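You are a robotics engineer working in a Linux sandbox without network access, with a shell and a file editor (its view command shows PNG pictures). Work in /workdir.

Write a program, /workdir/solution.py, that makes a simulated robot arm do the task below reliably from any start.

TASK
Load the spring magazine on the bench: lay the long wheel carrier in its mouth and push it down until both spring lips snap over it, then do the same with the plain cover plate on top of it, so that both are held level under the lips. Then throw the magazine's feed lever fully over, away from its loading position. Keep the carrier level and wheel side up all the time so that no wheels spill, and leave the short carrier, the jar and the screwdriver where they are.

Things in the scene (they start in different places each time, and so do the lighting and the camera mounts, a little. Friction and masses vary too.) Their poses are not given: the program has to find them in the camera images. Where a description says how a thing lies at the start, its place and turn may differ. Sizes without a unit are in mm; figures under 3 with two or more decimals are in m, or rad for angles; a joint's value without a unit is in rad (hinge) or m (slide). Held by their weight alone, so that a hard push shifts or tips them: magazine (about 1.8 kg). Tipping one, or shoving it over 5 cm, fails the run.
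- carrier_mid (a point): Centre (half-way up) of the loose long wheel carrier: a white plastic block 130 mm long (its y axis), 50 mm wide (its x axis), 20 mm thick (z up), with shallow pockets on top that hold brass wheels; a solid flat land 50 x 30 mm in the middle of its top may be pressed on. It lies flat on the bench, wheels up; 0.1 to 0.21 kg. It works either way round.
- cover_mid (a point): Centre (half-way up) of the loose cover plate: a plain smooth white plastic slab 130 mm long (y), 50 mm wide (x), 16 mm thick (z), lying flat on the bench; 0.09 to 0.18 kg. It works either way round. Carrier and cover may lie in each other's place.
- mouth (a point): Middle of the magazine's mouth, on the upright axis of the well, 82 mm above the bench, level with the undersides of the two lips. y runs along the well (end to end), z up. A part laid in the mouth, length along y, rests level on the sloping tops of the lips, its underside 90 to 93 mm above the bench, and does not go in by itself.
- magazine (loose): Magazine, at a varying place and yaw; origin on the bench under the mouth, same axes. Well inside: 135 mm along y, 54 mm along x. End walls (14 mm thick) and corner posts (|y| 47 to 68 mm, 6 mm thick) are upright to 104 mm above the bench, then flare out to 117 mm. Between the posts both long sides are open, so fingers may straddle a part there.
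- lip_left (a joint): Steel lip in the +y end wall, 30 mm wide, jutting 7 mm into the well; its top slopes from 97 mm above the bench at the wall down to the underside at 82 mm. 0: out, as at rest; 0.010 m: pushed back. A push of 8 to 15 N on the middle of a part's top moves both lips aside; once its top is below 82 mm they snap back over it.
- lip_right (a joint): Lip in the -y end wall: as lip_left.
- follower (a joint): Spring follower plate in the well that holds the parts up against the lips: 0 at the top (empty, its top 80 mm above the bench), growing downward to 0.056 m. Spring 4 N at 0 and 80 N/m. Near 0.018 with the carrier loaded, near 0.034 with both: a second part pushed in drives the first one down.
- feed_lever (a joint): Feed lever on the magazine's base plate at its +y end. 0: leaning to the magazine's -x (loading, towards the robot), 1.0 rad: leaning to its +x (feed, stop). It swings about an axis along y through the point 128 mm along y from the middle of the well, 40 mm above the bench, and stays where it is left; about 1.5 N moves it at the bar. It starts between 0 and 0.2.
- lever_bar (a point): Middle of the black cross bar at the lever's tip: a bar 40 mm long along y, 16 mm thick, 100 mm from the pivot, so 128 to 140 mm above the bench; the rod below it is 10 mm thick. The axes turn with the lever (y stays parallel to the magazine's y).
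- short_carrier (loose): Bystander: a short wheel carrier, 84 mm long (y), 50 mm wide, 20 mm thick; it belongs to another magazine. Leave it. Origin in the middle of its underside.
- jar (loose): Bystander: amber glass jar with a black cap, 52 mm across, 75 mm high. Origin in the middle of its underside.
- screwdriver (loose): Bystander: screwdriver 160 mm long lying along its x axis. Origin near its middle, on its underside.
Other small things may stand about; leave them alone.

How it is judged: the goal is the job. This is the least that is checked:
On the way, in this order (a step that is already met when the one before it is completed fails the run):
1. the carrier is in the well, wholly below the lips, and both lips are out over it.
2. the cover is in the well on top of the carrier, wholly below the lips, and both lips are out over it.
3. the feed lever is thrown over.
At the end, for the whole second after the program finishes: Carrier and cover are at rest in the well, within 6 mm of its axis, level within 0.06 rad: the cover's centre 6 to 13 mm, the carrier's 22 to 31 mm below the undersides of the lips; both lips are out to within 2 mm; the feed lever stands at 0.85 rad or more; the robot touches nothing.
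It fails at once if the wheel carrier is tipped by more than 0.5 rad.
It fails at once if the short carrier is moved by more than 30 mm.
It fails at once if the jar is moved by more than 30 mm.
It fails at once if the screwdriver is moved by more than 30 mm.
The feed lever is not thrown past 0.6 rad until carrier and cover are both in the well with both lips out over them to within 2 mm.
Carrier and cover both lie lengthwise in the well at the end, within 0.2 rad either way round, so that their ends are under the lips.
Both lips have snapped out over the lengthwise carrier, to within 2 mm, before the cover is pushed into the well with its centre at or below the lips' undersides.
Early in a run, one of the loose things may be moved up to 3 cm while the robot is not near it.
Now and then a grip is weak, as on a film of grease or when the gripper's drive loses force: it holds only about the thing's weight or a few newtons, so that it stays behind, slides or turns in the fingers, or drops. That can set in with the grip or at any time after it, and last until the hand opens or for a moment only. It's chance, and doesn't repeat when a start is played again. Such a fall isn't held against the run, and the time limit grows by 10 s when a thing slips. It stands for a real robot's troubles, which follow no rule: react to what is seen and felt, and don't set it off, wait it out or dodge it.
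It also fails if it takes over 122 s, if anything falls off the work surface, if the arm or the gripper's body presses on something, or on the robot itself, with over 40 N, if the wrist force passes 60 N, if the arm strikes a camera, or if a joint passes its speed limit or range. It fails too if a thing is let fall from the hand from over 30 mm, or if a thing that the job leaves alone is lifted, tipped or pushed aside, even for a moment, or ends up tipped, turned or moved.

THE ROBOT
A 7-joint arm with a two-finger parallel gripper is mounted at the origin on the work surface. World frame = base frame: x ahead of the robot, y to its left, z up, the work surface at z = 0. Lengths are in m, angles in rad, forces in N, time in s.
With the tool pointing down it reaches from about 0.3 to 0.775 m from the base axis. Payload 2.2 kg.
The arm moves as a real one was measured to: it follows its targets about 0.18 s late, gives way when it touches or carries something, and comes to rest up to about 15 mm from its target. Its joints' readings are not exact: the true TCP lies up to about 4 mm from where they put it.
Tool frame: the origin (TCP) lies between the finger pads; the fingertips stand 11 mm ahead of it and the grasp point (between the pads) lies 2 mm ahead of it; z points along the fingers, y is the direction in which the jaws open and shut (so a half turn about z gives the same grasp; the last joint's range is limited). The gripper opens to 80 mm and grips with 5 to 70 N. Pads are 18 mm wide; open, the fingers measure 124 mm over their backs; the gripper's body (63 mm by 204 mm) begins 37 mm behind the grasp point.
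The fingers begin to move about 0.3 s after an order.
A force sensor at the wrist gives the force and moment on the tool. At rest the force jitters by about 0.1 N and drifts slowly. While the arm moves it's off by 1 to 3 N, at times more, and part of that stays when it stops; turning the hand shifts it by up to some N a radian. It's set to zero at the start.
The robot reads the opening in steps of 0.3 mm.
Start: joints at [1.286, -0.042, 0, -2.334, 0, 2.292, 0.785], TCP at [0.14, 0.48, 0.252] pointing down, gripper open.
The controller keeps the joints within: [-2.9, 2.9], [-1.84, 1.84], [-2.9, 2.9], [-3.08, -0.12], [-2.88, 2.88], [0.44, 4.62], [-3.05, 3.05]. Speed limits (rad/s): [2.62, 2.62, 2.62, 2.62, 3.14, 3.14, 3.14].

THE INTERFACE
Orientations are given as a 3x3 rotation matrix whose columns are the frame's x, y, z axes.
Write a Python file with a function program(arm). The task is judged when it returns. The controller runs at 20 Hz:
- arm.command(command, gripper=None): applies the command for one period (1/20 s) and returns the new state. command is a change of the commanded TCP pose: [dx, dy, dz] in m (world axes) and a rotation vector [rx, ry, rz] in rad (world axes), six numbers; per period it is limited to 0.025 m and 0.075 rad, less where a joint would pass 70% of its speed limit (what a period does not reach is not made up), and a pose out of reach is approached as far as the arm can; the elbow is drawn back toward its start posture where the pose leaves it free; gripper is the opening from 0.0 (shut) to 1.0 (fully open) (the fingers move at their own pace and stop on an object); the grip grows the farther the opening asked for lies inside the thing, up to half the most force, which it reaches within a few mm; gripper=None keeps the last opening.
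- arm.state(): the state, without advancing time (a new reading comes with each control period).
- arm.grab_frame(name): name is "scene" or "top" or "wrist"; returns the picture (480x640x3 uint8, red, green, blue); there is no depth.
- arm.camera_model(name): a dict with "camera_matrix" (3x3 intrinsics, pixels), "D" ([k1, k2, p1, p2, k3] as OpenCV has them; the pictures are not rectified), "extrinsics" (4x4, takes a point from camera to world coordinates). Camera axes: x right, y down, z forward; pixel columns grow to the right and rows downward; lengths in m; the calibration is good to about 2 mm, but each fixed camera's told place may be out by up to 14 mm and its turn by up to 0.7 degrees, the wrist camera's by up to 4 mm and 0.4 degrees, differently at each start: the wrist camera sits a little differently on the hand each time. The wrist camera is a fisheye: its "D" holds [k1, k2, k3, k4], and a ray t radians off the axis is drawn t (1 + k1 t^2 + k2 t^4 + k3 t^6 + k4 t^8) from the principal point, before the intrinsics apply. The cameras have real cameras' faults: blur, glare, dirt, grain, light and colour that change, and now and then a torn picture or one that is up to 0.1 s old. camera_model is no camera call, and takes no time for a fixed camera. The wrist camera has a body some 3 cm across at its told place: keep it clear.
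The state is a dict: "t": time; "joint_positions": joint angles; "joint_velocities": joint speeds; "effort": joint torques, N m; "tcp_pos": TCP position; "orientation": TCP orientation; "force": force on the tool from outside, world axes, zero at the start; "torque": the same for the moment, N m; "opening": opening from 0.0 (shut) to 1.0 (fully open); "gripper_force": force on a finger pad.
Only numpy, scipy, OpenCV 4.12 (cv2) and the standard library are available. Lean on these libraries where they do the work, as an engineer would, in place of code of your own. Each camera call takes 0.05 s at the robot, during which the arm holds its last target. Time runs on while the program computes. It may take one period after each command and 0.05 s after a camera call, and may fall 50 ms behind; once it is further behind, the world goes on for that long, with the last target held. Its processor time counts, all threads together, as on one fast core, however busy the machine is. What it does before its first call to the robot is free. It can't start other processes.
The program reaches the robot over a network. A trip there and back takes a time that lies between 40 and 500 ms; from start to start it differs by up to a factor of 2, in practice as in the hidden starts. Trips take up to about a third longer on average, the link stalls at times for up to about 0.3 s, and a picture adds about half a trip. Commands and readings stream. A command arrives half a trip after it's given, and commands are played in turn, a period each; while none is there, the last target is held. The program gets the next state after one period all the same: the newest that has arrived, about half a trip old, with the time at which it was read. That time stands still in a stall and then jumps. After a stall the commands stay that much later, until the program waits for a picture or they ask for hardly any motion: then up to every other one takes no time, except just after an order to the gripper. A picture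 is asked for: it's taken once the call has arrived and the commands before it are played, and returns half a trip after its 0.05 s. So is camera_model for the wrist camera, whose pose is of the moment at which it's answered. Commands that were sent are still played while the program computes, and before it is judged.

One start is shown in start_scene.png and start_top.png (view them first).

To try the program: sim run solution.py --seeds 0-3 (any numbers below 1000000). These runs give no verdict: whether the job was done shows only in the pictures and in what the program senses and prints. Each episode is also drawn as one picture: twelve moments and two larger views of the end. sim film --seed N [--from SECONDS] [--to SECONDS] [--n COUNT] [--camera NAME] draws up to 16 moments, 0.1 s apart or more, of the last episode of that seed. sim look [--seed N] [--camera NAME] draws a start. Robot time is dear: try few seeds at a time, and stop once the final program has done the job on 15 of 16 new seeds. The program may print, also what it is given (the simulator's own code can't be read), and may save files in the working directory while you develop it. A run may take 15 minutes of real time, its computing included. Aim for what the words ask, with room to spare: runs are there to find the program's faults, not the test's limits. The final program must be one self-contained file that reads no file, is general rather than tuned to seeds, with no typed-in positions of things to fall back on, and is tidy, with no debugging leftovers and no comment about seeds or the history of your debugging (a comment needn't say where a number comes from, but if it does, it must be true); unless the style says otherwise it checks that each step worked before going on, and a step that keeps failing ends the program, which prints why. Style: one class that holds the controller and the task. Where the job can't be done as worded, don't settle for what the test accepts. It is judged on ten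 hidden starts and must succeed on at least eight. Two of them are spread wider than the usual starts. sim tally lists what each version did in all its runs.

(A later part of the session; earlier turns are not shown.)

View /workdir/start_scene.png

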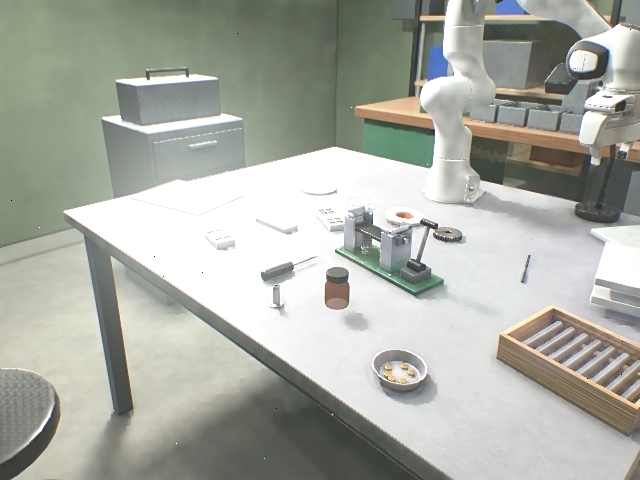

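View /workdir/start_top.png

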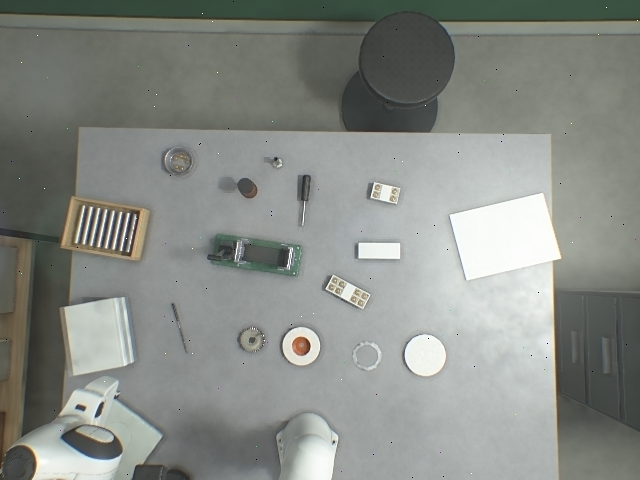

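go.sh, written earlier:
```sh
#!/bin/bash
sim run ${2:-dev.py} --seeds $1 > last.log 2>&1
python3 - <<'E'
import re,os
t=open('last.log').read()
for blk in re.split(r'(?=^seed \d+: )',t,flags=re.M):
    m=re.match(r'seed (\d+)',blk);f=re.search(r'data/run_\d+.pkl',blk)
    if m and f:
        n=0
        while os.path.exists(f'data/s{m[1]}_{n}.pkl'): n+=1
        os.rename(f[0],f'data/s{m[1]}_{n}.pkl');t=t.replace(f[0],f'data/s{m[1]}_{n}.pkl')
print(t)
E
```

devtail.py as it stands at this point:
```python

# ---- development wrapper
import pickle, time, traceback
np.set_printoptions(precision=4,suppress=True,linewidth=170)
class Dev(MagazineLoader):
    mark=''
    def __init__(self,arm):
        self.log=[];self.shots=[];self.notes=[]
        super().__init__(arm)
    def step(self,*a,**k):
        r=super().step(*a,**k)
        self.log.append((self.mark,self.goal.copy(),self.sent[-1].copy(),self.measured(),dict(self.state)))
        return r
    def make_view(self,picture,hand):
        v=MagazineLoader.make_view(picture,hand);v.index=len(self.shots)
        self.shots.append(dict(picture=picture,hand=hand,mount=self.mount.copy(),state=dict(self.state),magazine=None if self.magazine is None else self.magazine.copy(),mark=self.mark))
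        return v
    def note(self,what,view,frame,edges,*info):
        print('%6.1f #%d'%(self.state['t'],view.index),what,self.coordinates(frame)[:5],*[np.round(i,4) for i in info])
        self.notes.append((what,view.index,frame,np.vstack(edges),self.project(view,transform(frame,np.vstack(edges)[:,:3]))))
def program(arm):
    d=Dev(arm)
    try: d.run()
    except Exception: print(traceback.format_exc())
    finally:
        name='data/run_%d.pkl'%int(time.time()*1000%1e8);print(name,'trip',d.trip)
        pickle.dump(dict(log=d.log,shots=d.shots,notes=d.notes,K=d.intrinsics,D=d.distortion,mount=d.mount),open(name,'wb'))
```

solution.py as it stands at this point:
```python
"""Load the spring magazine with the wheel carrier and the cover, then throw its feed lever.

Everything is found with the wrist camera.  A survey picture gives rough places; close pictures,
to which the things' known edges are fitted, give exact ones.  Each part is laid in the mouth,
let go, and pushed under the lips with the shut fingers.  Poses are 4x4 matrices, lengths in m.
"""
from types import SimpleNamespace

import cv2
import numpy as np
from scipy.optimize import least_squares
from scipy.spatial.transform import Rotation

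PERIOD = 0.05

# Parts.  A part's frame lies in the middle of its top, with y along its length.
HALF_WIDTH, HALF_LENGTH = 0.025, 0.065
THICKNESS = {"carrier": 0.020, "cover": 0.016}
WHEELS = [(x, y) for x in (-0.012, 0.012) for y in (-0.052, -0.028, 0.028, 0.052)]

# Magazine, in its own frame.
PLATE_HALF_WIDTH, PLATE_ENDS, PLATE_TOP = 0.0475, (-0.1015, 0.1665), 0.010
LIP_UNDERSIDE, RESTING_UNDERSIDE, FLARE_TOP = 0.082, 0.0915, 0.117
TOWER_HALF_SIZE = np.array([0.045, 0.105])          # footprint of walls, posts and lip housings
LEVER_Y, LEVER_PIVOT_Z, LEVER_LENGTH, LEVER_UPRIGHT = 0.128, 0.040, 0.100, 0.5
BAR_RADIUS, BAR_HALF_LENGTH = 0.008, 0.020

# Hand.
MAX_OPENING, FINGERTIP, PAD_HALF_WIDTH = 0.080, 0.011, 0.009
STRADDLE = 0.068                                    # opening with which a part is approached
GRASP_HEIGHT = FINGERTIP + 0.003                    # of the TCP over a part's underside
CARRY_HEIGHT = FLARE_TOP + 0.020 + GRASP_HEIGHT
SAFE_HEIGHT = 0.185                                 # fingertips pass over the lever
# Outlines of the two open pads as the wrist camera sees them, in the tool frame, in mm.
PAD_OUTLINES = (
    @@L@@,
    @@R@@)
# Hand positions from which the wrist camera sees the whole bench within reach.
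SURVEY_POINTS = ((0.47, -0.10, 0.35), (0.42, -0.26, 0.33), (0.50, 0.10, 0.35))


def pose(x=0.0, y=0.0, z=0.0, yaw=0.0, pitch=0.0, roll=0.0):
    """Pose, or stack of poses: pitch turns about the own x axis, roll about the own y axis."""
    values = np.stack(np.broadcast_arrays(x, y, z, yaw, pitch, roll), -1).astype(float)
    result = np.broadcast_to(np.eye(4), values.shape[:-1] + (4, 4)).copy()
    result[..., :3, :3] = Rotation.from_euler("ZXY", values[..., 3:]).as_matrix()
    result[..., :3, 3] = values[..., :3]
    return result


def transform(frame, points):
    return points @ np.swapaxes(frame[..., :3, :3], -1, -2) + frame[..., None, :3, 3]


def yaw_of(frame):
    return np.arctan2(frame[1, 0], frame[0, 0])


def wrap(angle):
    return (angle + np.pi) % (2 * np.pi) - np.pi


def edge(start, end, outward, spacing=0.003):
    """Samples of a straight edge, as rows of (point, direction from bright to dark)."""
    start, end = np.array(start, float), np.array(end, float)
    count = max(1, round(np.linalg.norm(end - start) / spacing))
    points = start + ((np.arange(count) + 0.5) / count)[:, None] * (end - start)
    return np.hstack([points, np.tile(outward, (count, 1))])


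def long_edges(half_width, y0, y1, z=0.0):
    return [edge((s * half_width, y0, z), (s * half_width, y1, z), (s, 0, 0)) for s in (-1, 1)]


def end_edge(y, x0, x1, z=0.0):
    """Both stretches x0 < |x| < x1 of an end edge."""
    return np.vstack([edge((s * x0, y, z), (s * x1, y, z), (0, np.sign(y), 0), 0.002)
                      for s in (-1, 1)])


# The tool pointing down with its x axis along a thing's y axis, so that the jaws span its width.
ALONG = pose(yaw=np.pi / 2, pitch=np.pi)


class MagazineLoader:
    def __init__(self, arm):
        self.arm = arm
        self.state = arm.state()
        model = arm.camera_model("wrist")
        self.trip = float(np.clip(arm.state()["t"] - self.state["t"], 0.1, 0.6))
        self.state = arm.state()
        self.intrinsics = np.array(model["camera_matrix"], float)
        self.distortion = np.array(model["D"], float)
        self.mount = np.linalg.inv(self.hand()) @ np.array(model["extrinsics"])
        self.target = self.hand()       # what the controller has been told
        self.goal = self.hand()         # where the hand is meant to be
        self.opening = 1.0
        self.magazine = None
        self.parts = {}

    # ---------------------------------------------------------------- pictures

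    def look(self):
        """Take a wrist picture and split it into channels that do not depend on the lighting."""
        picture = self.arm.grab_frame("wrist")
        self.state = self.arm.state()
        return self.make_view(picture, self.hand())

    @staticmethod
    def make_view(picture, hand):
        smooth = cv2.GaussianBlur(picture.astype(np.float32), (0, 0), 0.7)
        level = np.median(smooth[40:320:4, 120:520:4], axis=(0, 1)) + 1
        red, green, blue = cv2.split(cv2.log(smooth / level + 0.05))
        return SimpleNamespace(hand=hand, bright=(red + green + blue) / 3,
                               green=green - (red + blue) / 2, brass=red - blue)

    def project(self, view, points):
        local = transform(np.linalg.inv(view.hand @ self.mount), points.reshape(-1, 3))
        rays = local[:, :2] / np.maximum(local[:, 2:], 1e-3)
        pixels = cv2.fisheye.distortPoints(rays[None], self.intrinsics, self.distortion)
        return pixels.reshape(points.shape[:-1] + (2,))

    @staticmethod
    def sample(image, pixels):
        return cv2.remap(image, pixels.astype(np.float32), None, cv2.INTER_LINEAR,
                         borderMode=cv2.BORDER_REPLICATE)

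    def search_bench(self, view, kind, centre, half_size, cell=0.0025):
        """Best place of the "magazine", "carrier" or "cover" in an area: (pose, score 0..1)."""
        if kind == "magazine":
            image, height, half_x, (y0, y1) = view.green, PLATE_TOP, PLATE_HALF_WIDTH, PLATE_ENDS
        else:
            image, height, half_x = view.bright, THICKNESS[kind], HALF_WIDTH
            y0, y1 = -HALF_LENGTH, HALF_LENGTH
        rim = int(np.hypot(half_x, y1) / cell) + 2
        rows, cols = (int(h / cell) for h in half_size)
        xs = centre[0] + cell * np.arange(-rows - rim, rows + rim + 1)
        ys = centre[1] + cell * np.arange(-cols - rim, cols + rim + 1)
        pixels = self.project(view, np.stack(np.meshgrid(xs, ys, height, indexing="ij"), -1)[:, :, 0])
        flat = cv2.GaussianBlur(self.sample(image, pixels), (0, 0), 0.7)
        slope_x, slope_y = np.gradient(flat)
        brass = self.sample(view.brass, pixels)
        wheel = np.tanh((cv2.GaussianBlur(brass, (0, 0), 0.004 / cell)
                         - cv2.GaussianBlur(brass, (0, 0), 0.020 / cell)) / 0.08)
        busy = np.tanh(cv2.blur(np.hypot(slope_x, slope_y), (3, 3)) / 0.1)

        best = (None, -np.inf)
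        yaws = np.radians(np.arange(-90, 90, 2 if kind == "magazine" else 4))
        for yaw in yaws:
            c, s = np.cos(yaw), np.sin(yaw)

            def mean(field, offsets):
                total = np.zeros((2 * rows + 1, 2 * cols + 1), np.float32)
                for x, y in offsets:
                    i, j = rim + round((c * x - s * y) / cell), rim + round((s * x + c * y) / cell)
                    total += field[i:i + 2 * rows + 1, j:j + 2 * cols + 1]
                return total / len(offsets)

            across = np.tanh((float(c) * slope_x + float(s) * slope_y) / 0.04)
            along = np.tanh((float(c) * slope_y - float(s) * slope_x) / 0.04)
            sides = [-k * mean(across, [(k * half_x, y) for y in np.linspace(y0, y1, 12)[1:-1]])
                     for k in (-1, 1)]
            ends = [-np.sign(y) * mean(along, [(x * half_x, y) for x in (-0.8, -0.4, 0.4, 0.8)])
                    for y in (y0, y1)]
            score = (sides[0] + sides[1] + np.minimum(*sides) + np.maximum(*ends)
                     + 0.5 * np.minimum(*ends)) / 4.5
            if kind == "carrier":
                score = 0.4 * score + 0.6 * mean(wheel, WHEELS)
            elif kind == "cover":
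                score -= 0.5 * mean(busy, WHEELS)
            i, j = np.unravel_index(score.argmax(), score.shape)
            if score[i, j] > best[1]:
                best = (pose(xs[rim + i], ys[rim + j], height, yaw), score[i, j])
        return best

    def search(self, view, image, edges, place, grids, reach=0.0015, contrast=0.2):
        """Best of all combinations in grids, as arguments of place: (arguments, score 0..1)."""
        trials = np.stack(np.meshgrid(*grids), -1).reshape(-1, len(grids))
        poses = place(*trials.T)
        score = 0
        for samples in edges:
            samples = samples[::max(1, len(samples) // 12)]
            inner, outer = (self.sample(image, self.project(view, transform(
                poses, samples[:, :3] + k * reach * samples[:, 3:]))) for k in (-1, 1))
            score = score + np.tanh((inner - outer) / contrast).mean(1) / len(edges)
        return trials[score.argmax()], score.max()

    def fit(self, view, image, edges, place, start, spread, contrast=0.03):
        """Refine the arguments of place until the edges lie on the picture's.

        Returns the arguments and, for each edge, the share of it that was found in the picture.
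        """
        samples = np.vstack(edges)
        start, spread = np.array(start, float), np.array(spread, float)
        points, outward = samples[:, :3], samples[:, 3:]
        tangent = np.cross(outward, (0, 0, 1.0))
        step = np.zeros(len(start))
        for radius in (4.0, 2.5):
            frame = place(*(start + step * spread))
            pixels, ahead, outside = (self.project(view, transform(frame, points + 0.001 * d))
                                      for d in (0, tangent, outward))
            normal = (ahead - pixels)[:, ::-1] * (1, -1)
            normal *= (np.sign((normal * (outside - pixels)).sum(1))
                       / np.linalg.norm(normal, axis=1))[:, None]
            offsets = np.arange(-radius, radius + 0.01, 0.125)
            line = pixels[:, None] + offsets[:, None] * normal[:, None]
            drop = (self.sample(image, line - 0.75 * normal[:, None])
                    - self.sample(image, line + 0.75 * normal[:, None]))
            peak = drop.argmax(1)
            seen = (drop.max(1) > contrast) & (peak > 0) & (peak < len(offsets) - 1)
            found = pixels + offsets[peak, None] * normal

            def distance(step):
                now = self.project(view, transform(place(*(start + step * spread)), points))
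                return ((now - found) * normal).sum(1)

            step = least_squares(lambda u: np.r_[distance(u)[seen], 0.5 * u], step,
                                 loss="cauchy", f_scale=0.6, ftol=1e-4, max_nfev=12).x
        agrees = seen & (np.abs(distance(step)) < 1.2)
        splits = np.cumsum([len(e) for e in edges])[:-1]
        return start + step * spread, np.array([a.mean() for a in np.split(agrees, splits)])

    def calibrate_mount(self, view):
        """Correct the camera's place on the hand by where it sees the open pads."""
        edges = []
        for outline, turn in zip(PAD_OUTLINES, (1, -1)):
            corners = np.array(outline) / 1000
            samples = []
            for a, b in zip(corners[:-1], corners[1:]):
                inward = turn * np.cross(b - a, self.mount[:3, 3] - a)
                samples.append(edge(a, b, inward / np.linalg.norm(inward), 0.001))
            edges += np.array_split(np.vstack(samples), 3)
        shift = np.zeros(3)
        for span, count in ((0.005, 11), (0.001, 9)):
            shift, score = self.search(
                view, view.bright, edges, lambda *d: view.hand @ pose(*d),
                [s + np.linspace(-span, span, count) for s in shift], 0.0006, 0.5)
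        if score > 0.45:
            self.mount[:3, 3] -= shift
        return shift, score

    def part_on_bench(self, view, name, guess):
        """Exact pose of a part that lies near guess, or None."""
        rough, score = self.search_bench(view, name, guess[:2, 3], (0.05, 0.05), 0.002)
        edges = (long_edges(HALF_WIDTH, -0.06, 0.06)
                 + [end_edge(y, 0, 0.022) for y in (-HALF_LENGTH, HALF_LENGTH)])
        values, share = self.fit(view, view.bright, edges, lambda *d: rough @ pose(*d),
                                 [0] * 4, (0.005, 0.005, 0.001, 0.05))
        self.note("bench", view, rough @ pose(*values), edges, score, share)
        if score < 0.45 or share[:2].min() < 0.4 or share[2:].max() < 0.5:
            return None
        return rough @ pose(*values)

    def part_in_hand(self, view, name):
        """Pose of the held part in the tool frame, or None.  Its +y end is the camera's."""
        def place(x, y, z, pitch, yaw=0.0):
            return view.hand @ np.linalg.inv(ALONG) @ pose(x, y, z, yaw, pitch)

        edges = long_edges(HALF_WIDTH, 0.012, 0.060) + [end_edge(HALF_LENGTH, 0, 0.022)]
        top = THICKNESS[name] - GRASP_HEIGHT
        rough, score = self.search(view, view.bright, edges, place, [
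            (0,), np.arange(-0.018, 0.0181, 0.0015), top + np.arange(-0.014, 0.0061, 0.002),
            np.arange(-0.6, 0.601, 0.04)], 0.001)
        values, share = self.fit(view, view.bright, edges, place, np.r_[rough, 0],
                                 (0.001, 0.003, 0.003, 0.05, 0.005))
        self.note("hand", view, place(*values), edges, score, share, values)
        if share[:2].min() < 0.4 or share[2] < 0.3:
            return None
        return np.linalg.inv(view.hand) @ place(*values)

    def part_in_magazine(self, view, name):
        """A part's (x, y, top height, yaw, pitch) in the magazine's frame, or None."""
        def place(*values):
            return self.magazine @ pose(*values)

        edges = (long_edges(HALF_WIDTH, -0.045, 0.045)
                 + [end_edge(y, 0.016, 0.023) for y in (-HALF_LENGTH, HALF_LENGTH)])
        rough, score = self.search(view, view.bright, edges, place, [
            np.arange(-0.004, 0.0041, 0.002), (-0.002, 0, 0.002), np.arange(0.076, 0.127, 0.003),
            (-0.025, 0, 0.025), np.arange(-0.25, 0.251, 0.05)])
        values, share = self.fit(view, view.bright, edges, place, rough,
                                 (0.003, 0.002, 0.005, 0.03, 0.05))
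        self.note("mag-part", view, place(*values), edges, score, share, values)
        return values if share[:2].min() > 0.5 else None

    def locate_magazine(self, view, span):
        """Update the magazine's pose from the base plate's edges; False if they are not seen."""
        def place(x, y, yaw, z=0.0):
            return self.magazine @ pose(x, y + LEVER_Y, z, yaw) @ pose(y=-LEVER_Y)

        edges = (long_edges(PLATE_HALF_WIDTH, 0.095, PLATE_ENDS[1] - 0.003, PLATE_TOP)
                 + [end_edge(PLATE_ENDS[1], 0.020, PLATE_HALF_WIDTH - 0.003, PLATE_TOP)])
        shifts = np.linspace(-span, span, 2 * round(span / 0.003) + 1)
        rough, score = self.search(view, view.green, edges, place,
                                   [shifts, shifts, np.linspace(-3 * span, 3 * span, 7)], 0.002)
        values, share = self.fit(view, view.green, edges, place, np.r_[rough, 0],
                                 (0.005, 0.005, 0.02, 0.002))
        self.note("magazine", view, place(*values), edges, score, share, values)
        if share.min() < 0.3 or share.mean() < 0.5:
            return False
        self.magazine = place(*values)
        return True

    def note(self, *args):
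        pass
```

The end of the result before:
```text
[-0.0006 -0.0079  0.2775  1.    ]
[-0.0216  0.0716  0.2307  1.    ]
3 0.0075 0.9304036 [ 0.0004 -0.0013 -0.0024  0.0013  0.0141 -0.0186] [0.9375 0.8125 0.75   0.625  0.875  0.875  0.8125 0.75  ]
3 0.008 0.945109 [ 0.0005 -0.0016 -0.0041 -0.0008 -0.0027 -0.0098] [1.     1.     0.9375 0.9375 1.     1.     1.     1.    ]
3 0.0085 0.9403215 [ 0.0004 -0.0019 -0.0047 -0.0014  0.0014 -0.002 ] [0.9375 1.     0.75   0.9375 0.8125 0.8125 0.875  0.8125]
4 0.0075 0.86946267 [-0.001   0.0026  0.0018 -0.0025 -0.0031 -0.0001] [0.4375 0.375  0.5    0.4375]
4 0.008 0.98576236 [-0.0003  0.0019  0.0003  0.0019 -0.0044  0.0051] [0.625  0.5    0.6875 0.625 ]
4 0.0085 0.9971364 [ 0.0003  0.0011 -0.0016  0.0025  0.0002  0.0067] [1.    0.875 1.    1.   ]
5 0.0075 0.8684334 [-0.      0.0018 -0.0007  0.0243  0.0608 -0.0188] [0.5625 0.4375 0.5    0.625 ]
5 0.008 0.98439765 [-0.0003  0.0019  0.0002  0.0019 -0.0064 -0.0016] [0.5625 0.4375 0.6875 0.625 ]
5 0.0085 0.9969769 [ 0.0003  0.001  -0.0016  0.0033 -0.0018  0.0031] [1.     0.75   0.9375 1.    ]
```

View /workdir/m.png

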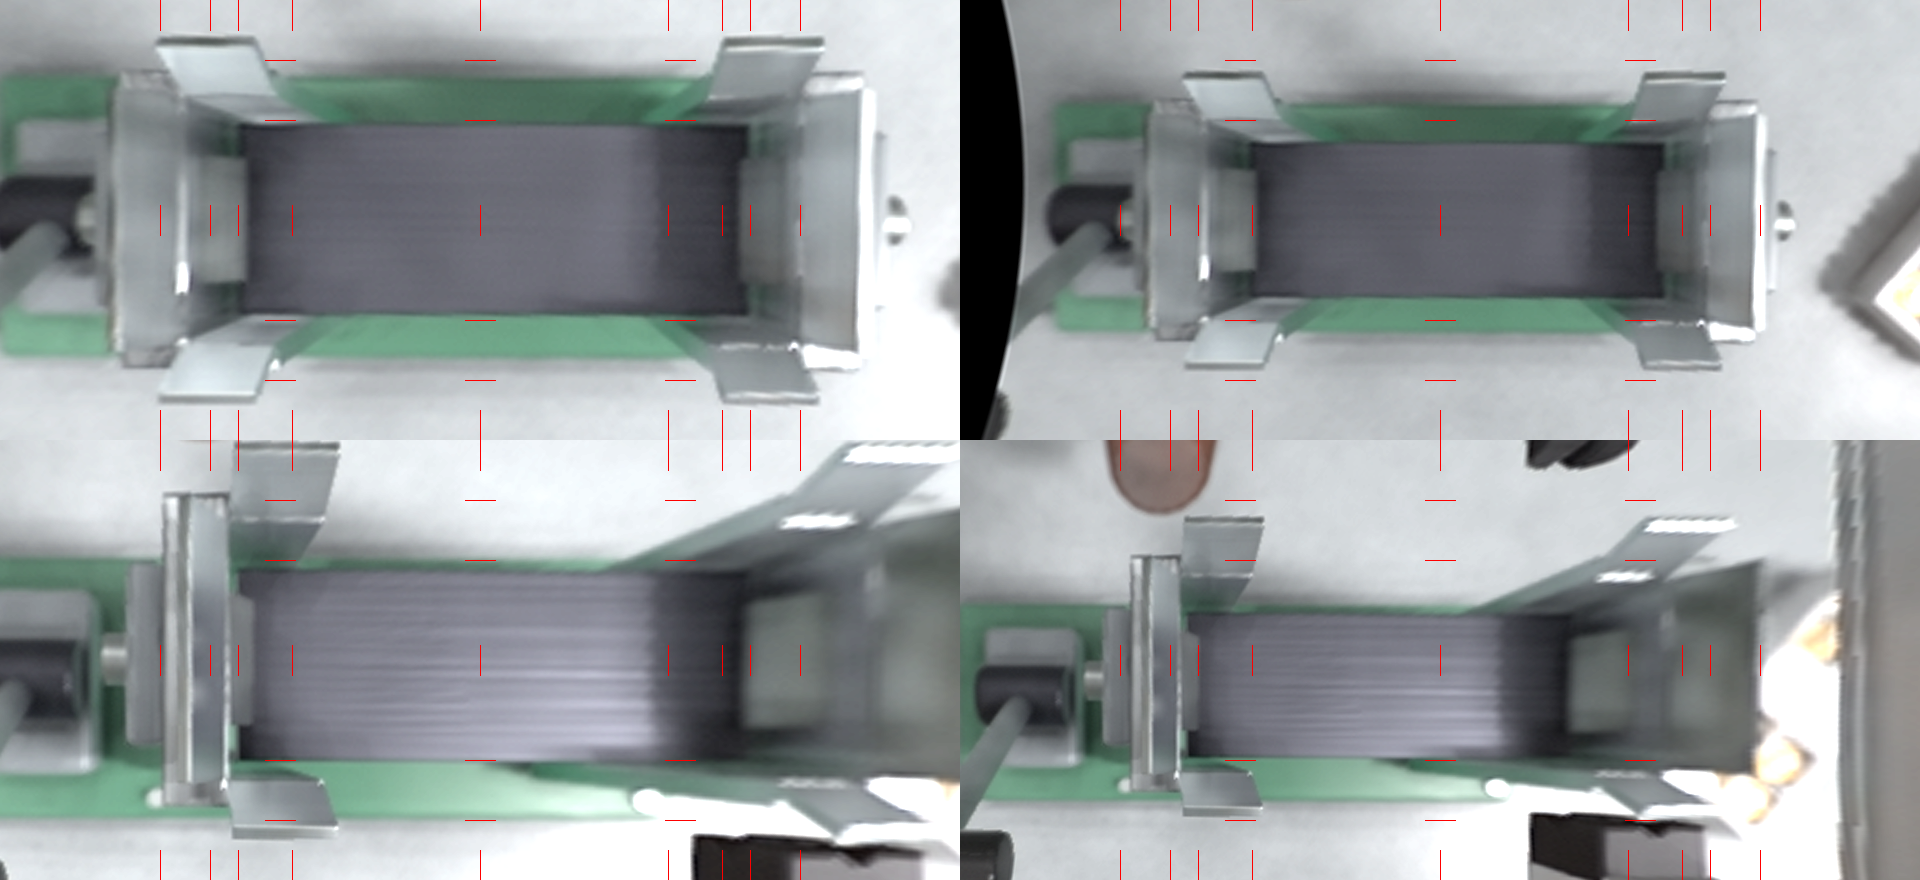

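```bash
cd /workdir; cat > solution.py <<'EOF'
"""Load the spring magazine with the wheel carrier and the cover, then throw its feed lever.

Everything is found with the wrist camera.  A survey picture gives rough places; close pictures,
to which the things' known edges are fitted, give exact ones.  Each part is laid in the mouth,
let go, and pushed under the lips with the shut fingers.  Lengths are in m, angles in rad.

A "frame" is a 4x4 matrix; a "place" is the six arguments of pose() that make one.
"""
from types import SimpleNamespace

import cv2
import numpy as np
from scipy.optimize import least_squares
from scipy.spatial.transform import Rotation

PERIOD = 0.05
TRIES = 4

# Parts.  A part's frame lies in the middle of its top, with y along its length.
HALF_WIDTH, HALF_LENGTH = 0.025, 0.065
THICKNESS = {"carrier": 0.020, "cover": 0.016}
WHEELS = [(x, y) for y in (0.052, 0.028, -0.028, -0.052) for x in (-0.012, 0.012)]
WHEEL_RADIUS, WHEEL_DEPTH = 0.0085, 0.004
PART_WEIGHT = 1.4

# Magazine, in its own frame.
PLATE_HALF_WIDTH, PLATE_ENDS, PLATE_TOP = 0.0475, (-0.098, 0.170), 0.010
LIP_UNDERSIDE, SEAT, FLARE_TOP = 0.082, 0.0915, 0.117   # SEAT: underside of a part on the lips
TALL_PARTS = ((0.0, 0.038, 0.084), (0.0, 0.022, 0.100), (0.128, 0.058, 0.022))  # y, half sizes
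LEVER_Y, LEVER_PIVOT_Z, LEVER_LENGTH, LEVER_UPRIGHT = 0.128, 0.040, 0.100, 0.5
BAR_RADIUS, BAR_HALF_LENGTH = 0.008, 0.020

# Hand.
MAX_OPENING, FINGERTIP, PAD_HALF_WIDTH = 0.080, 0.011, 0.009
BODY_HALF_SIZE, CAMERA_RADIUS = (0.0315, 0.102), 0.018
STRADDLE = 0.068                                    # opening with which a part is approached
GRASP_HEIGHT = FINGERTIP + 0.003                    # of the TCP over a part's underside
CARRY_HEIGHT = FLARE_TOP + 0.022 + GRASP_HEIGHT
SAFE_HEIGHT = 0.185                                 # the fingertips pass over the lever
# Outlines of the two open pads as the wrist camera sees them, in the tool frame, in mm.
PAD_OUTLINES = (
    ((0.7, -51.5, 0.1), (7.5, -49.3, 7.1), (6.1, -39.8, 8.6), (2.0, -39.5, 5.1),
     (-1.0, -38.6, 2.5), (-4.6, -39.0, -1.3), (-4.9, -40.0, -1.9), (-9.4, -40.1, -7.0),
     (-8.3, -47.8, -8.3)),
    ((3.2, 52.9, -2.2), (8.3, 48.5, 6.0), (5.4, 40.9, 9.0), (2.8, 39.6, 7.7), (1.9, 40.1, 6.6),
     (-1.5, 37.6, 5.0), (-5.1, 38.2, 1.0), (-6.0, 40.3, -1.3), (-7.4, 39.8, -2.6),
     (-10.1, 40.9, -6.6), (-7.7, 47.2, -9.0)))

# Arm: links as (a, d, alpha), and the stiffness and friction that make it stop short.
LINKS = ((0, 0.333, 0), (0, 0, -np.pi / 2), (0, 0.316, np.pi / 2), (0.0825, 0, np.pi / 2),
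         (-0.0825, 0.384, -np.pi / 2), (0, 0, np.pi / 2), (0.088, 0, np.pi / 2))
JOINT_STIFFNESS = np.diag([40.0, 30, 50, 25, 35, 25, 10])
TOOL_STIFFNESS = np.diag([400.0, 400, 400, 15, 15, 15])
JOINT_FRICTION = np.array([0.6, 1.1, 0.6, 1.2, 0.95, 0.42, 0.5])
JOINT_TOLERANCE = np.array([1.5, 1.5, 1.5, 1.5, 4, 3, 3]) / 1000
JOINT_STEP = 0.6 * PERIOD * np.array([2.62, 2.62, 2.62, 2.62, 3.14, 3.14, 3.14])

# The bench within reach, as centre and half size, and hand positions that overlook it.
WORK_AREA = ((0.52, -0.05), (0.26, 0.50))
SURVEY_POINTS = ((0.48, -0.08, 0.34), (0.44, -0.26, 0.32), (0.54, 0.10, 0.34))


def pose(x=0.0, y=0.0, z=0.0, yaw=0.0, pitch=0.0, roll=0.0):
    """A frame, or a stack of them: pitch turns about its own x axis, roll about its own y axis."""
    values = np.stack(np.broadcast_arrays(x, y, z, yaw, pitch, roll), -1).astype(float)
    frame = np.broadcast_to(np.eye(4), values.shape[:-1] + (4, 4)).copy()
    frame[..., :3, :3] = Rotation.from_euler("ZXY", values[..., 3:]).as_matrix()
    frame[..., :3, 3] = values[..., :3]
    return frame


def place_of(frame, near_yaw=0.0):
    angles = Rotation.from_matrix(frame[:3, :3]).as_euler("ZXY")
    angles[0] = near_yaw + (angles[0] - near_yaw + np.pi) % (2 * np.pi) - np.pi
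    return np.r_[frame[:3, 3], angles]


def at_height(place, z):
    return np.r_[place[:2], z, place[3:]]


def transform(frame, points):
    return points @ np.swapaxes(frame[..., :3, :3], -1, -2) + frame[..., None, :3, 3]


def difference(frame, origin):
    """Shift and rotation vector, in world axes, that take origin to frame."""
    turn = Rotation.from_matrix(frame[:3, :3] @ origin[:3, :3].T).as_rotvec()
    return np.r_[frame[:3, 3] - origin[:3, 3], turn]


def displaced(frame, change):
    moved = frame.copy()
    moved[:3, :3] = Rotation.from_rotvec(change[3:]).as_matrix() @ frame[:3, :3]
    moved[:3, 3] += change[:3]
    return moved


def edge(start, end, outward, spacing=0.003):
    """Samples of a straight edge, as rows of a point and the outward direction there."""
    start, end = np.array(start, float), np.array(end, float)
    count = max(1, round(np.linalg.norm(end - start) / spacing))
    points = start + ((np.arange(count) + 0.5) / count)[:, None] * (end - start)
    return np.hstack([points, np.tile(outward, (count, 1))])


def long_edges(half_width, y0, y1, z=0.0):
    return [edge((s * half_width, y0, z), (s * half_width, y1, z), (s, 0, 0)) for s in (-1, 1)]


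def end_edge(y, x0, x1, z=0.0):
    """Both stretches x0 < |x| < x1 of an end edge."""
    return np.vstack([edge((s * x0, y, z), (s * x1, y, z), (0, np.sign(y), 0), 0.002)
                      for s in (-1, 1)])


def wheel_rims(wheels):
    angles = np.arange(16) * np.pi / 8
    outward = np.c_[np.cos(angles), np.sin(angles), 0 * angles]
    return [np.hstack([WHEEL_RADIUS * outward + (x, y, -WHEEL_DEPTH), outward]) for x, y in wheels]


# The hand is steered by a frame at the TCP that is laid out like a held part's: z up, x across
# the jaws, y towards the wrist camera.  This is the tool frame within it, and its own inverse.
TOOL = pose(yaw=np.pi / 2, pitch=np.pi)


class MagazineLoader:
    def __init__(self, arm):
        self.arm = arm
        model = arm.camera_model("wrist")
        self.state = arm.state()
        self.intrinsics = np.array(model["camera_matrix"], float)
        self.distortion = np.array(model["D"], float)
        self.mount = np.linalg.inv(self.hand()) @ np.array(model["extrinsics"])
        self.goal = place_of(self.hand())   # where the hand is meant to be
        self.target = self.hand()           # what the arm's controller has been told
        self.lead = np.zeros(6)             # of the target over the goal
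        self.trim = np.zeros(6)             # part of the lead that is learnt while settling
        self.load = np.zeros(3)             # force that the hand is meant to exert
        self.magazine = None
        self.parts = {}

    # ------------------------------------------------------------------ motion

    def hand(self):
        tool = np.eye(4)
        tool[:3, :3], tool[:3, 3] = self.state["orientation"], self.state["tcp_pos"]
        return tool @ TOOL

    def gap(self):
        return difference(pose(*self.goal), self.hand())

    def jacobian(self):
        frame, columns = np.eye(4), []
        for (a, d, alpha), q in zip(LINKS, self.state["joint_positions"]):
            ca, sa, c, s = np.cos(alpha), np.sin(alpha), np.cos(q), np.sin(q)
            frame = frame @ [[c, -s, 0, a], [s * ca, c * ca, -sa, -d * sa],
                             [s * sa, c * sa, ca, d * ca], [0, 0, 0, 1]]
            axis = frame[:3, 2]
            columns.append(np.r_[np.cross(axis, self.state["tcp_pos"] - frame[:3, 3]), axis])
        return np.array(columns).T

    def step(self, opening=None):
        """One period: lead the goal by as much as the joints' friction and the load hold back."""
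        jacobian = self.jacobian()
        inverse = np.linalg.pinv(jacobian)
        torque = (JOINT_FRICTION * np.clip(inverse @ self.gap() / JOINT_TOLERANCE, -1, 1)
                  + jacobian[:3].T @ self.load)
        stiffness = JOINT_STIFFNESS + jacobian.T @ TOOL_STIFFNESS @ jacobian
        self.lead += 0.5 * (jacobian @ np.linalg.solve(stiffness, torque) + self.trim - self.lead)
        change = difference(displaced(pose(*self.goal), self.lead), self.target)
        change /= max(1, np.linalg.norm(change[:3]) / 0.0245, np.linalg.norm(change[3:]) / 0.074,
                      np.max(np.abs(inverse @ change) / JOINT_STEP))
        self.target = displaced(self.target, change)
        self.state = self.arm.command(change, None if opening is None else opening / MAX_OPENING)

    def move(self, *places, speed=0.42, abort=None):
        """Go through places, rounding the corners.  False if abort() ended the move."""
        origin = self.goal
        legs = np.diff([origin, *places], axis=0)
        length, angle = np.linalg.norm(legs[:, :3], axis=1), np.linalg.norm(legs[:, 3:], axis=1)
        durations = np.max([1.5 * length / speed, np.sqrt(5 * length), 1.2 * angle,
                            np.sqrt(1.5 * angle)], axis=0) + PERIOD
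        overlaps = 0.4 * np.minimum(durations[:-1], durations[1:])
        starts = np.r_[0, np.cumsum(durations[:-1] - overlaps)]
        for t in np.arange(PERIOD, starts[-1] + durations[-1] + PERIOD, PERIOD):
            u = np.clip((t - starts) / durations, 0, 1)
            self.goal = origin + (u * u * (3 - 2 * u)) @ legs
            self.trim *= 0.9
            self.step()
            if abort and abort():
                return False
        return True

    def speed(self):
        return np.abs(self.state["joint_velocities"]).max()

    def settle(self, tolerance=0.0015, timeout=2.5, axes=(1, 1, 1)):
        """Wait until the hand is still and within tolerance of its goal along the given axes."""
        mask = np.r_[axes, 1, 1, 1]
        for _ in range(round(timeout / PERIOD)):
            gap = self.gap() * mask
            near = np.linalg.norm(gap[:3]) < tolerance and np.linalg.norm(gap[3:]) < 8 * tolerance
            if self.speed() < 0.03:
                if near:
                    return True
                if np.linalg.norm(self.gap()[:3]) < 0.012:
                    self.trim += 0.06 * gap
            self.step()
        return False

    def opening(self):
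        return self.state["opening"] * MAX_OPENING

    def wait_for(self, condition, timeout):
        for _ in range(round(timeout / PERIOD)):
            if condition():
                return True
            self.step()
        return condition()

    # ---------------------------------------------------------------- pictures

    def look(self):
        """Let the hand come to rest and take a wrist picture."""
        self.settle(0.008)
        picture = self.arm.grab_frame("wrist")
        self.state = self.arm.state()
        return self.make_view(picture, self.hand())

    @staticmethod
    def make_view(picture, hand):
        """Split a picture into logarithmic channels, whose steps do not depend on the light."""
        smooth = cv2.GaussianBlur(picture.astype(np.float32), (0, 0), 0.7)
        level = np.median(smooth[40:320:4, 120:520:4], axis=(0, 1)) + 1
        red, green, blue = cv2.split(cv2.log(smooth / level + 0.05))
        view = SimpleNamespace(hand=hand, bright=(red + green + blue) / 3,
                               green=green - (red + blue) / 2, brass=red - blue)
        view.colour = cv2.merge([view.bright, view.green, view.brass])
        return view

    def project(self, view, points):
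        local = transform(np.linalg.inv(view.hand @ self.mount), points.reshape(-1, 3))
        rays = local[:, :2] / np.maximum(local[:, 2:], 1e-3)
        pixels = cv2.fisheye.distortPoints(rays[None], self.intrinsics, self.distortion)
        return pixels.reshape(points.shape[:-1] + (2,))

    @staticmethod
    def sample(image, pixels):
        return cv2.remap(image, pixels.astype(np.float32), None, cv2.INTER_LINEAR,
                         borderMode=cv2.BORDER_REPLICATE)

    def drop(self, image, inner, outer):
        """Fall of a channel from inner to outer pixels; for a colour image, the size of the step."""
        fall = self.sample(image, inner) - self.sample(image, outer)
        return fall if image.ndim == 2 else np.linalg.norm(fall, axis=-1)

    def search_bench(self, view, kind, centre, half_size, cell=0.003):
        """Best frame for the "magazine", "carrier" or "cover" in an area, and its score 0..1."""
        if kind == "magazine":
            image, height, half_x, (y0, y1) = view.green, PLATE_TOP, PLATE_HALF_WIDTH, PLATE_ENDS
        else:
            image, height, half_x = view.bright, THICKNESS[kind], HALF_WIDTH
            y0, y1 = -HALF_LENGTH, HALF_LENGTH
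        rim = int(np.hypot(half_x, y1) / cell) + 2
        rows, cols = (int(h / cell) for h in half_size)
        xs = centre[0] + cell * np.arange(-rows - rim, rows + rim + 1)
        ys = centre[1] + cell * np.arange(-cols - rim, cols + rim + 1)
        plane = np.stack(np.meshgrid(xs, ys, height, indexing="ij"), -1)[:, :, 0]
        pixels = self.project(view, plane)
        slope_x, slope_y = np.gradient(cv2.GaussianBlur(self.sample(image, pixels), (0, 0), 0.7))
        brass = self.sample(view.brass, pixels)
        wheel = np.tanh((cv2.GaussianBlur(brass, (0, 0), 0.004 / cell)
                         - cv2.GaussianBlur(brass, (0, 0), 0.020 / cell)) / 0.08)
        busy = np.tanh(cv2.blur(np.hypot(slope_x, slope_y), (3, 3)) / 0.1)

        best, best_score = None, -np.inf
        for yaw in np.radians(np.arange(-90, 90, 3 if kind == "magazine" else 4)):
            c, s = float(np.cos(yaw)), float(np.sin(yaw))

            def mean(field, offsets):
                total = np.zeros((2 * rows + 1, 2 * cols + 1), np.float32)
                for x, y in offsets:
                    i, j = rim + round((c * x - s * y) / cell), rim + round((s * x + c * y) / cell)
                    total += field[i:i + 2 * rows + 1, j:j + 2 * cols + 1]
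                return total / len(offsets)

            across = np.tanh((c * slope_x + s * slope_y) / 0.04)
            along = np.tanh((c * slope_y - s * slope_x) / 0.04)
            sides = [-k * mean(across, [(k * half_x, y) for y in np.linspace(y0, y1, 12)[1:-1]])
                     for k in (-1, 1)]
            ends = [-k * mean(along, [(x * half_x, y) for x in (-0.8, -0.4, 0.4, 0.8)])
                    for k, y in ((-1, y0), (1, y1))]
            score = (sides[0] + sides[1] + np.minimum(*sides)
                     + np.maximum(*ends) + 0.5 * np.minimum(*ends)) / 4.5
            if kind == "carrier":
                score = 0.3 * score + 0.7 * mean(wheel, WHEELS)
            elif kind == "cover":
                score -= 0.5 * mean(busy, WHEELS)
            i, j = np.unravel_index(score.argmax(), score.shape)
            if score[i, j] > best_score:
                z = 0.0 if kind == "magazine" else height
                best, best_score = pose(xs[rim + i], ys[rim + j], z, yaw), score[i, j]
        return best, best_score

    def search(self, view, image, edges, frame_of, grids, reach=0.0015, contrast=0.2):
        """Of all combinations in grids, the best arguments of frame_of, and their score 0..1."""
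        trials = np.stack(np.meshgrid(*grids), -1).reshape(-1, len(grids))
        frames = frame_of(*trials.T)
        score = 0
        for samples in edges:
            samples = samples[::max(1, len(samples) // 8)]
            inner, outer = (self.project(view, transform(frames, samples[:, :3] + k * samples[:, 3:]))
                            for k in (-reach, reach))
            score = score + np.tanh(self.drop(image, inner, outer) / contrast).mean(1) / len(edges)
        return trials[score.argmax()], score.max()

    def fit(self, view, image, edges, frame_of, start, spread):
        """Refine the arguments of frame_of until the edges lie on the picture's.

        Returns the arguments and, for each edge, the share of it that was found in the picture.
        """
        start, spread = np.array(start, float), np.array(spread, float)
        points, outward = np.hsplit(np.vstack(edges), 2)
        tangent = np.cross(outward, (0, 0, 1.0))

        def pixels_at(change, shift=0):
            return self.project(view, transform(frame_of(*(start + change * spread)), points + shift))

        def distance(change):
            return ((pixels_at(change) - pixels) * normal).sum(1) - offsets[peak]

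        change = np.zeros(len(start))
        for radius in (4.0, 2.5):
            pixels, ahead, outside = (pixels_at(change, 0.001 * d) for d in (0, tangent, outward))
            normal = (ahead - pixels)[:, ::-1] * (1, -1)
            normal *= (np.sign((normal * (outside - pixels)).sum(1))
                       / np.linalg.norm(normal, axis=1))[:, None]
            offsets = np.arange(-radius, radius + 0.01, 0.125)
            fall = self.drop(image, *(pixels[:, None] + (offsets[:, None] + k) * normal[:, None]
                                      for k in (-0.75, 0.75)))
            peak = fall.argmax(1)
            seen = (fall.max(1) > 0.025) & (peak > 0) & (peak < len(offsets) - 1)
            change = least_squares(lambda u: np.r_[distance(u)[seen], 0.5 * u], change,
                                   loss="cauchy", f_scale=0.6, ftol=1e-4, max_nfev=12).x
        agrees = seen & (np.abs(distance(change)) < 1.2)
        splits = np.cumsum([len(e) for e in edges])[:-1]
        return start + change * spread, np.array([a.mean() for a in np.split(agrees, splits)])

    def calibrate_mount(self, view):
        """Correct the camera's place on the hand by where it sees the open pads."""
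        edges = []
        for outline, sense in zip(PAD_OUTLINES, (1, -1)):
            corners = transform(TOOL, np.array(outline) / 1000)
            samples = []
            for a, b in zip(corners[:-1], corners[1:]):
                darker = sense * np.cross(b - a, self.mount[:3, 3] - a)
                samples.append(edge(a, b, darker / np.linalg.norm(darker), 0.001))
            edges += np.array_split(np.vstack(samples), 6)
        shift = np.zeros(3)
        for span, count in ((0.005, 11), (0.001, 9)):
            shift, score = self.search(
                view, view.bright, edges, lambda *d: view.hand @ pose(*d),
                [s + np.linspace(-span, span, count) for s in shift], 0.0006, 0.5)
        self.note("mount", view, view.hand @ pose(*shift), edges, score, shift)
        if score > 0.45:
            self.mount[:3, 3] -= shift

    def locate_magazine(self, view, span):
        """Update the magazine's frame from the lever's end of its base plate; False if unseen."""
        def frame_of(x, y, yaw, z=0.0):
            return self.magazine @ pose(x, y + LEVER_Y, z, yaw) @ pose(y=-LEVER_Y)

        edges = (long_edges(PLATE_HALF_WIDTH, 0.098, PLATE_ENDS[1] - 0.003, PLATE_TOP)
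                 + [end_edge(PLATE_ENDS[1], 0.020, PLATE_HALF_WIDTH - 0.003, PLATE_TOP)])
        shifts = np.linspace(-span, span, 2 * round(span / 0.003) + 1)
        rough, score = self.search(view, view.green, edges, frame_of,
                                   [shifts, shifts, np.linspace(-4 * span, 4 * span, 9)], 0.002)
        values, share = self.fit(view, view.green, edges, frame_of, np.r_[rough, 0],
                                 (0.005, 0.005, 0.02, 0.002))
        self.note("magazine", view, frame_of(*values), edges, score, share, values)
        if share.min() < 0.3 or share.mean() < 0.5:
            return False
        self.magazine = frame_of(*values)
        return True

    def part_on_bench(self, view, name, guess):
        """Exact frame of a part that lies near guess, or None."""
        rough, score = self.search_bench(view, name, guess[:2, 3], (0.05, 0.05), 0.002)
        if name == "carrier":
            image, edges = view.brass, wheel_rims(WHEELS)
        else:
            image = view.bright
            edges = (long_edges(HALF_WIDTH, -0.06, 0.06)
                     + [end_edge(y, 0, 0.022) for y in (-HALF_LENGTH, HALF_LENGTH)])
        values, share = self.fit(view, image, edges, lambda *d: rough @ pose(*d), [0] * 4,
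                                 (0.005, 0.005, 0.002, 0.05))
        self.note("bench", view, rough @ pose(*values), edges, score, share)
        return rough @ pose(*values) if score > 0.45 and share.mean() > 0.5 else None

    def part_in_hand(self, view, name, expected):
        """Frame of the held part within the hand's, or None."""
        def frame_of(x, y, z, pitch):
            return view.hand @ pose(x, y, z, 0, pitch)

        if name == "carrier":
            image, edges = view.brass, wheel_rims(WHEELS[:4])
        else:
            image = view.colour
            edges = long_edges(HALF_WIDTH, 0.012, 0.060) + [end_edge(HALF_LENGTH, 0, 0.022)]
        _, y, z, _, pitch, _ = place_of(expected)
        rough, score = self.search(view, image, edges, frame_of, [
            (-0.001, 0, 0.001), y + np.linspace(-0.002, 0.002, 5), z + np.linspace(-0.004, 0.004, 5),
            pitch + np.linspace(-0.03, 0.03, 3)], 0.001, 0.1)
        values, share = self.fit(view, image, edges, frame_of, rough, (0.001, 0.002, 0.003, 0.03))
        self.note("hand", view, frame_of(*values), edges, score, share, values, place_of(expected))
        return np.linalg.inv(view.hand) @ frame_of(*values) if share.min() > 0.5 else None

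    def part_in_magazine(self, view, name):
        """A part's (x, y, top height, yaw, pitch) in the magazine's frame, or None."""
        def frame_of(*values):
            return self.magazine @ pose(*values)

        if name == "carrier":
            image, edges = view.brass, wheel_rims(WHEELS[:6])
        else:
            image, edges = view.colour, long_edges(HALF_WIDTH, -0.040, 0.045)
        rough, score = self.search(view, image, edges, frame_of, [
            np.linspace(-0.003, 0.003, 5), (-0.002, 0, 0.002) if name == "carrier" else (0,),
            np.arange(0.076, 0.125, 0.003), (-0.02, 0, 0.02), np.linspace(-0.24, 0.24, 13)], 0.001)
        values, share = self.fit(view, image, edges, frame_of, rough,
                                 (0.003, 0.002, 0.005, 0.03, 0.05))
        self.note("mag-part", view, frame_of(*values), edges, score, share, values)
        return values if share.mean() > 0.6 else None

    def lever_angle(self, view):
        """The lever's angle as its black bar shows it, or None."""
        def frame_of(angle, y=0.0):
            return self.magazine @ pose(*self.bar_centre(angle)) @ pose(y=y)

        edges = (long_edges(BAR_RADIUS, -BAR_HALF_LENGTH, BAR_HALF_LENGTH)
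                 + [end_edge(y, 0, 0.005) for y in (-BAR_HALF_LENGTH, BAR_HALF_LENGTH)])
        (angle, y), score = self.search(view, -view.bright, edges, frame_of, [
            np.arange(-0.1, 1.1, 0.01), np.linspace(-0.004, 0.004, 5)], 0.002, 0.3)
        self.note("lever", view, frame_of(angle, y), edges, score, angle, y)
        return angle if score > 0.5 else None

    @staticmethod
    def bar_centre(angle):
        lean = angle - LEVER_UPRIGHT
        return LEVER_LENGTH * np.sin(lean), LEVER_Y, LEVER_PIVOT_Z + LEVER_LENGTH * np.cos(lean)

    def note(self, *args):
        pass

    # -------------------------------------------------------------------- task

    def over_magazine(self, **place):
        return place_of(self.magazine @ pose(**place))

    def clearance(self, place):
        """Room between the magazine's tall parts and the lowered hand's body and camera."""
        u, v = np.meshgrid(np.linspace(-1, 1, 21), np.linspace(-1, 1, 5))
        body = np.c_[BODY_HALF_SIZE[1] * u.ravel(), BODY_HALF_SIZE[0] * v.ravel(), 0 * u.ravel()]
        points = transform(np.linalg.inv(self.magazine) @ pose(*place),
                           np.vstack([body, self.mount[:3, 3]]))[:, :2]
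        room = np.min([np.linalg.norm(np.maximum(np.abs(points - (0, y)) - half_size, 0), axis=1)
                       for y, *half_size in TALL_PARTS], axis=0)
        return room[:-1].min(), room[-1] - CAMERA_RADIUS

    def grasp_place(self, part):
        """Of the two ways round to grasp a part, the one with less turning that keeps clear."""
        place = at_height(place_of(part), GRASP_HEIGHT)
        bearing = np.arctan2(place[1], place[0])
        options = [place + (0, 0, 0, k * np.pi, 0, 0) for k in (-1, 0, 1)]
        options = [p for p in options if -3.6 < p[3] - bearing < 2.05]
        return min(options, key=lambda p: abs(p[3]) + 0.3 * abs(p[3] - self.goal[3])
                   + 200 * max(0, 0.025 - self.clearance(p)[1]))

    def run(self):
        self.move(np.r_[SURVEY_POINTS[0], -np.pi / 2, 0, 0])
        view = self.look()
        self.calibrate_mount(view)
        self.magazine, sc = self.search_bench(view, "magazine", *WORK_AREA)
        for n in THICKNESS: self.parts[n]=self.search_bench(view, n, *WORK_AREA)[0]
        M=self.over_magazine
        for name in THICKNESS:
            self.mark='to part'
            self.step(STRADDLE)
            g=self.grasp_place(self.parts[name])
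            c=place_of(pose(*g)@pose(y=-0.02),g[3])
            self.move(at_height(c,max(0.16,min(self.goal[2],0.2))),at_height(c,0.12))
            P=self.part_on_bench(self.look(),name,self.parts[name])
            g=self.grasp_place(P);print('clearance',self.clearance(g))
            self.mark='down1';self.move(at_height(g,0.045),speed=0.2);self.settle(0.003)
            self.mark='down2';self.move(g,speed=0.08);self.settle()
            self.mark='grip';self.step(0.04);self.wait_for(lambda:self.state['gripper_force']>25,2)
            part=pose(*at_height(g,THICKNESS[name]))
            e=place_of(np.linalg.inv(self.hand())@part);H=pose(0,e[1],e[2],0,e[4])
            self.load=np.array([0,0,PART_WEIGHT])
            self.mark='carry';self.move(at_height(g,CARRY_HEIGHT),M(z=CARRY_HEIGHT))
            view=self.look();self.locate_magazine(view,0.036);self.part_in_hand(view,name,H)
            def place(z): return place_of(self.magazine@pose(z=z+THICKNESS[name])@np.linalg.inv(H))
            self.mark='align';self.move(place(0.123),speed=0.08);self.settle(axes=(1,1,0))
            self.mark='lower';self.move(place(SEAT-0.002),speed=0.05);self.settle(0.002,1.2,axes=(1,1,0))
            self.load=np.zeros(3)
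            self.mark='open';self.step(STRADDLE);self.wait_for(lambda:self.opening()>0.06,2)
            self.mark='up';self.move(M(z=CARRY_HEIGHT),speed=0.15);self.step(0)
            view=self.look();self.locate_magazine(view,0.006);self.part_in_magazine(view,name)
            self.wait_for(lambda:self.opening()<0.005,2)
            self.mark='approach';self.move(M(z=SEAT+THICKNESS[name]+FINGERTIP+0.005),speed=0.1);self.settle(axes=(1,1,0))
            f0=self.state['force'][2];self.mark='press'
            bottom=M(z=0.072+FINGERTIP)
            for i in range(160):
                left=self.hand()[2,3]-bottom[2]
                if left<0.004 or self.state['force'][2]-f0>30: break
                self.goal=at_height(bottom,max(bottom[2],self.goal[2]-0.04*PERIOD))
                self.load[2]=max(-25,self.load[2]-PERIOD*np.clip(400*(self.hand()[2,3]-self.goal[2]),0,6))
                self.step()
            self.load=np.zeros(3)
            self.mark='back';self.move(M(z=CARRY_HEIGHT),speed=0.12)
            view=self.look();self.locate_magazine(view,0.006);self.part_in_magazine(view,name)
        self.mark='lever'
        def behind(angle,back=0):
            x,y,z=self.bar_centre(angle)
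            return M(x=x-BAR_RADIUS-PAD_HALF_WIDTH-back,y=y,z=z-0.008+FINGERTIP,yaw=-np.pi/2)
        s=behind(0,0.015)
        self.move(M(z=SAFE_HEIGHT),at_height(s,SAFE_HEIGHT))
        self.lever_angle(self.look())
        self.move(s,speed=0.12);self.settle(0.003)
        self.mark='throw';self.load=1.5*self.magazine[:3,0]
        for a in np.linspace(-0.15,1.0,40):
            self.goal=behind(max(a,0),max(0,-a)*0.1);self.step()
        self.move(behind(1,-0.003));self.settle(0.003,1.0)
        self.load=np.zeros(3)
        self.mark='leave';self.move(behind(1,0.025),at_height(s,SAFE_HEIGHT),speed=0.25)
        self.lever_angle(self.look())


def program(arm):
    MagazineLoader(arm).run()
EOF
cat > devtail.py <<'EOF'

# ---- development wrapper
import pickle, time, traceback
np.set_printoptions(precision=4,suppress=True,linewidth=200)
class Dev(MagazineLoader):
    mark=''
    def __init__(self,arm):
        self.log=[];self.shots=[];self.notes=[]
        super().__init__(arm)
    def step(self,*a,**k):
        r=super().step(*a,**k)
        self.log.append((self.mark,self.goal.copy(),place_of(self.target,self.goal[3]),place_of(self.hand(),self.goal[3]),dict(self.state)))
        return r
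    def make_view(self,picture,hand):
        v=MagazineLoader.make_view(picture,hand);v.index=len(self.shots)
        self.shots.append(dict(picture=picture,hand=hand,mount=self.mount.copy(),state=dict(self.state),magazine=None if self.magazine is None else self.magazine.copy(),mark=self.mark))
        return v
    def note(self,what,view,frame,edges,*info):
        print('%6.1f #%d'%(self.state['t'],view.index),what,place_of(frame)[:4],*[np.round(i,4) for i in info])
        self.notes.append((what,view.index,frame,np.vstack(edges),self.project(view,transform(frame,np.vstack(edges)[:,:3]))))
def program(arm):
    d=Dev(arm)
    try: d.run()
    except Exception: print(traceback.format_exc())
    finally:
        name='data/run_%d.pkl'%int(time.time()*1000%1e8);print(name)
        pickle.dump(dict(log=d.log,shots=d.shots,notes=d.notes,K=d.intrinsics,D=d.distortion,mount=d.mount),open(name,'wb'))
EOF
cat solution.py devtail.py > dev.py; ./go.sh 13
```

```text
seed 13: ran (61.75 s, 0.53 s of it while the program computed)
  peaks (forces smoothed over 0.04 s; joint_speed as a share of its limit): {'wrist_N': 11.91, 'joint_speed': 0.48}
  printed:
       5.6 #0 mount [ 0.4814 -0.0859  0.342  -1.5785] 0.8808 [0.0018 0.0012 0.0012]
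      10.0 #1 bench [ 0.5842 -0.1139  0.0209  0.6594] 0.9311 [0.9375 0.9375 0.8125 0.9375 1.     1.     0.9375 0.625 ]
    clearance (np.float64(0.031174641782755835), np.float64(0.07696677680552381))
      17.2 #2 magazine [ 0.6252  0.111   0.0024 -0.2006] 0.5991 [0.913  1.     0.7083] [-0.0033  0.0108  0.0089  0.0024]
      17.2 #2 hand [ 0.6272  0.1011  0.1603 -0.2132] 1.0 [0.9375 1.     1.     1.    ] [ 0.0005  0.0012  0.0081 -0.0135] [ 0.     -0.0011  0.0062  0.     -0.0021  0.    ]
      22.4 #3 magazine [ 0.6244  0.1108  0.0025 -0.2067] 0.6378 [0.8261 1.     0.875 ] [ 0.0001 -0.0004 -0.0061  0.0001]
      22.4 #3 mag-part [ 0.6237  0.111   0.1118 -0.2046] 0.9277 [0.875  1.     0.9375 0.8125 0.9375 0.6875] [-0.0007  0.0001  0.1093  0.0021  0.0821]
      27.2 #4 magazine [ 0.6235  0.1115  0.0015 -0.2078] 0.6289 [0.8261 1.     0.9167] [-0.0009  0.0005 -0.0011 -0.001 ]
      27.2 #4 mag-part [ 0.6251  0.1102  0.0816 -0.2091] 0.947 [1.     1.     1.     1.     0.8125 0.75  ] [ 0.0018 -0.0009  0.0801 -0.0014 -0.019 ]
      31.1 #5 bench [ 0.5425 -0.455   0.0173 -0.6784] 0.9234 [0.825 1.    1.    1.   ]
    clearance (np.float64(0.39706057567361275), np.float64(0.37376743472456125))
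      39.6 #6 magazine [ 0.6251  0.1141  0.0055 -0.2059] 0.52 [0.8696 1.     0.8333] [0.0007 0.0029 0.0019 0.004 ]
      39.6 #6 hand [ 0.6264  0.113   0.1585 -0.2134] 0.8793 [1.     0.75   0.9091] [ 0.0005  0.003   0.004  -0.0307] [0.     0.0001 0.0022 0.     0.0031 0.    ]
      44.9 #7 magazine [ 0.6234  0.1113  0.0011 -0.2069] 0.5582 [0.7826 1.     0.9583] [-0.0009 -0.003  -0.001  -0.0044]
      44.9 #7 mag-part [ 0.6243  0.1112  0.1071 -0.2078] 0.9317 [1. 1.] [ 0.0009  0.0001  0.1059 -0.0009  0.1656]
      49.6 #8 magazine [ 0.6244  0.112   0.0022 -0.2012] 0.6195 [0.8261 1.     0.8333] [0.0001 0.0008 0.0057 0.001 ]
      49.6 #8 mag-part [ 0.625   0.1118  0.0814 -0.2032] 0.965 [1. 1.] [ 0.0006  0.      0.0792 -0.002   0.0328]
      53.1 #9 lever [ 0.5992  0.2457  0.1279 -0.2012] 0.9959 -0.04 -0.002
      60.3 #10 lever [ 0.6957  0.226   0.1304 -0.2012] 0.9745 0.99 -0.002
    data/s13_1.pkl
seed 13 drawn, picture: /workdir/pics/film_11_13.png
1 run
```

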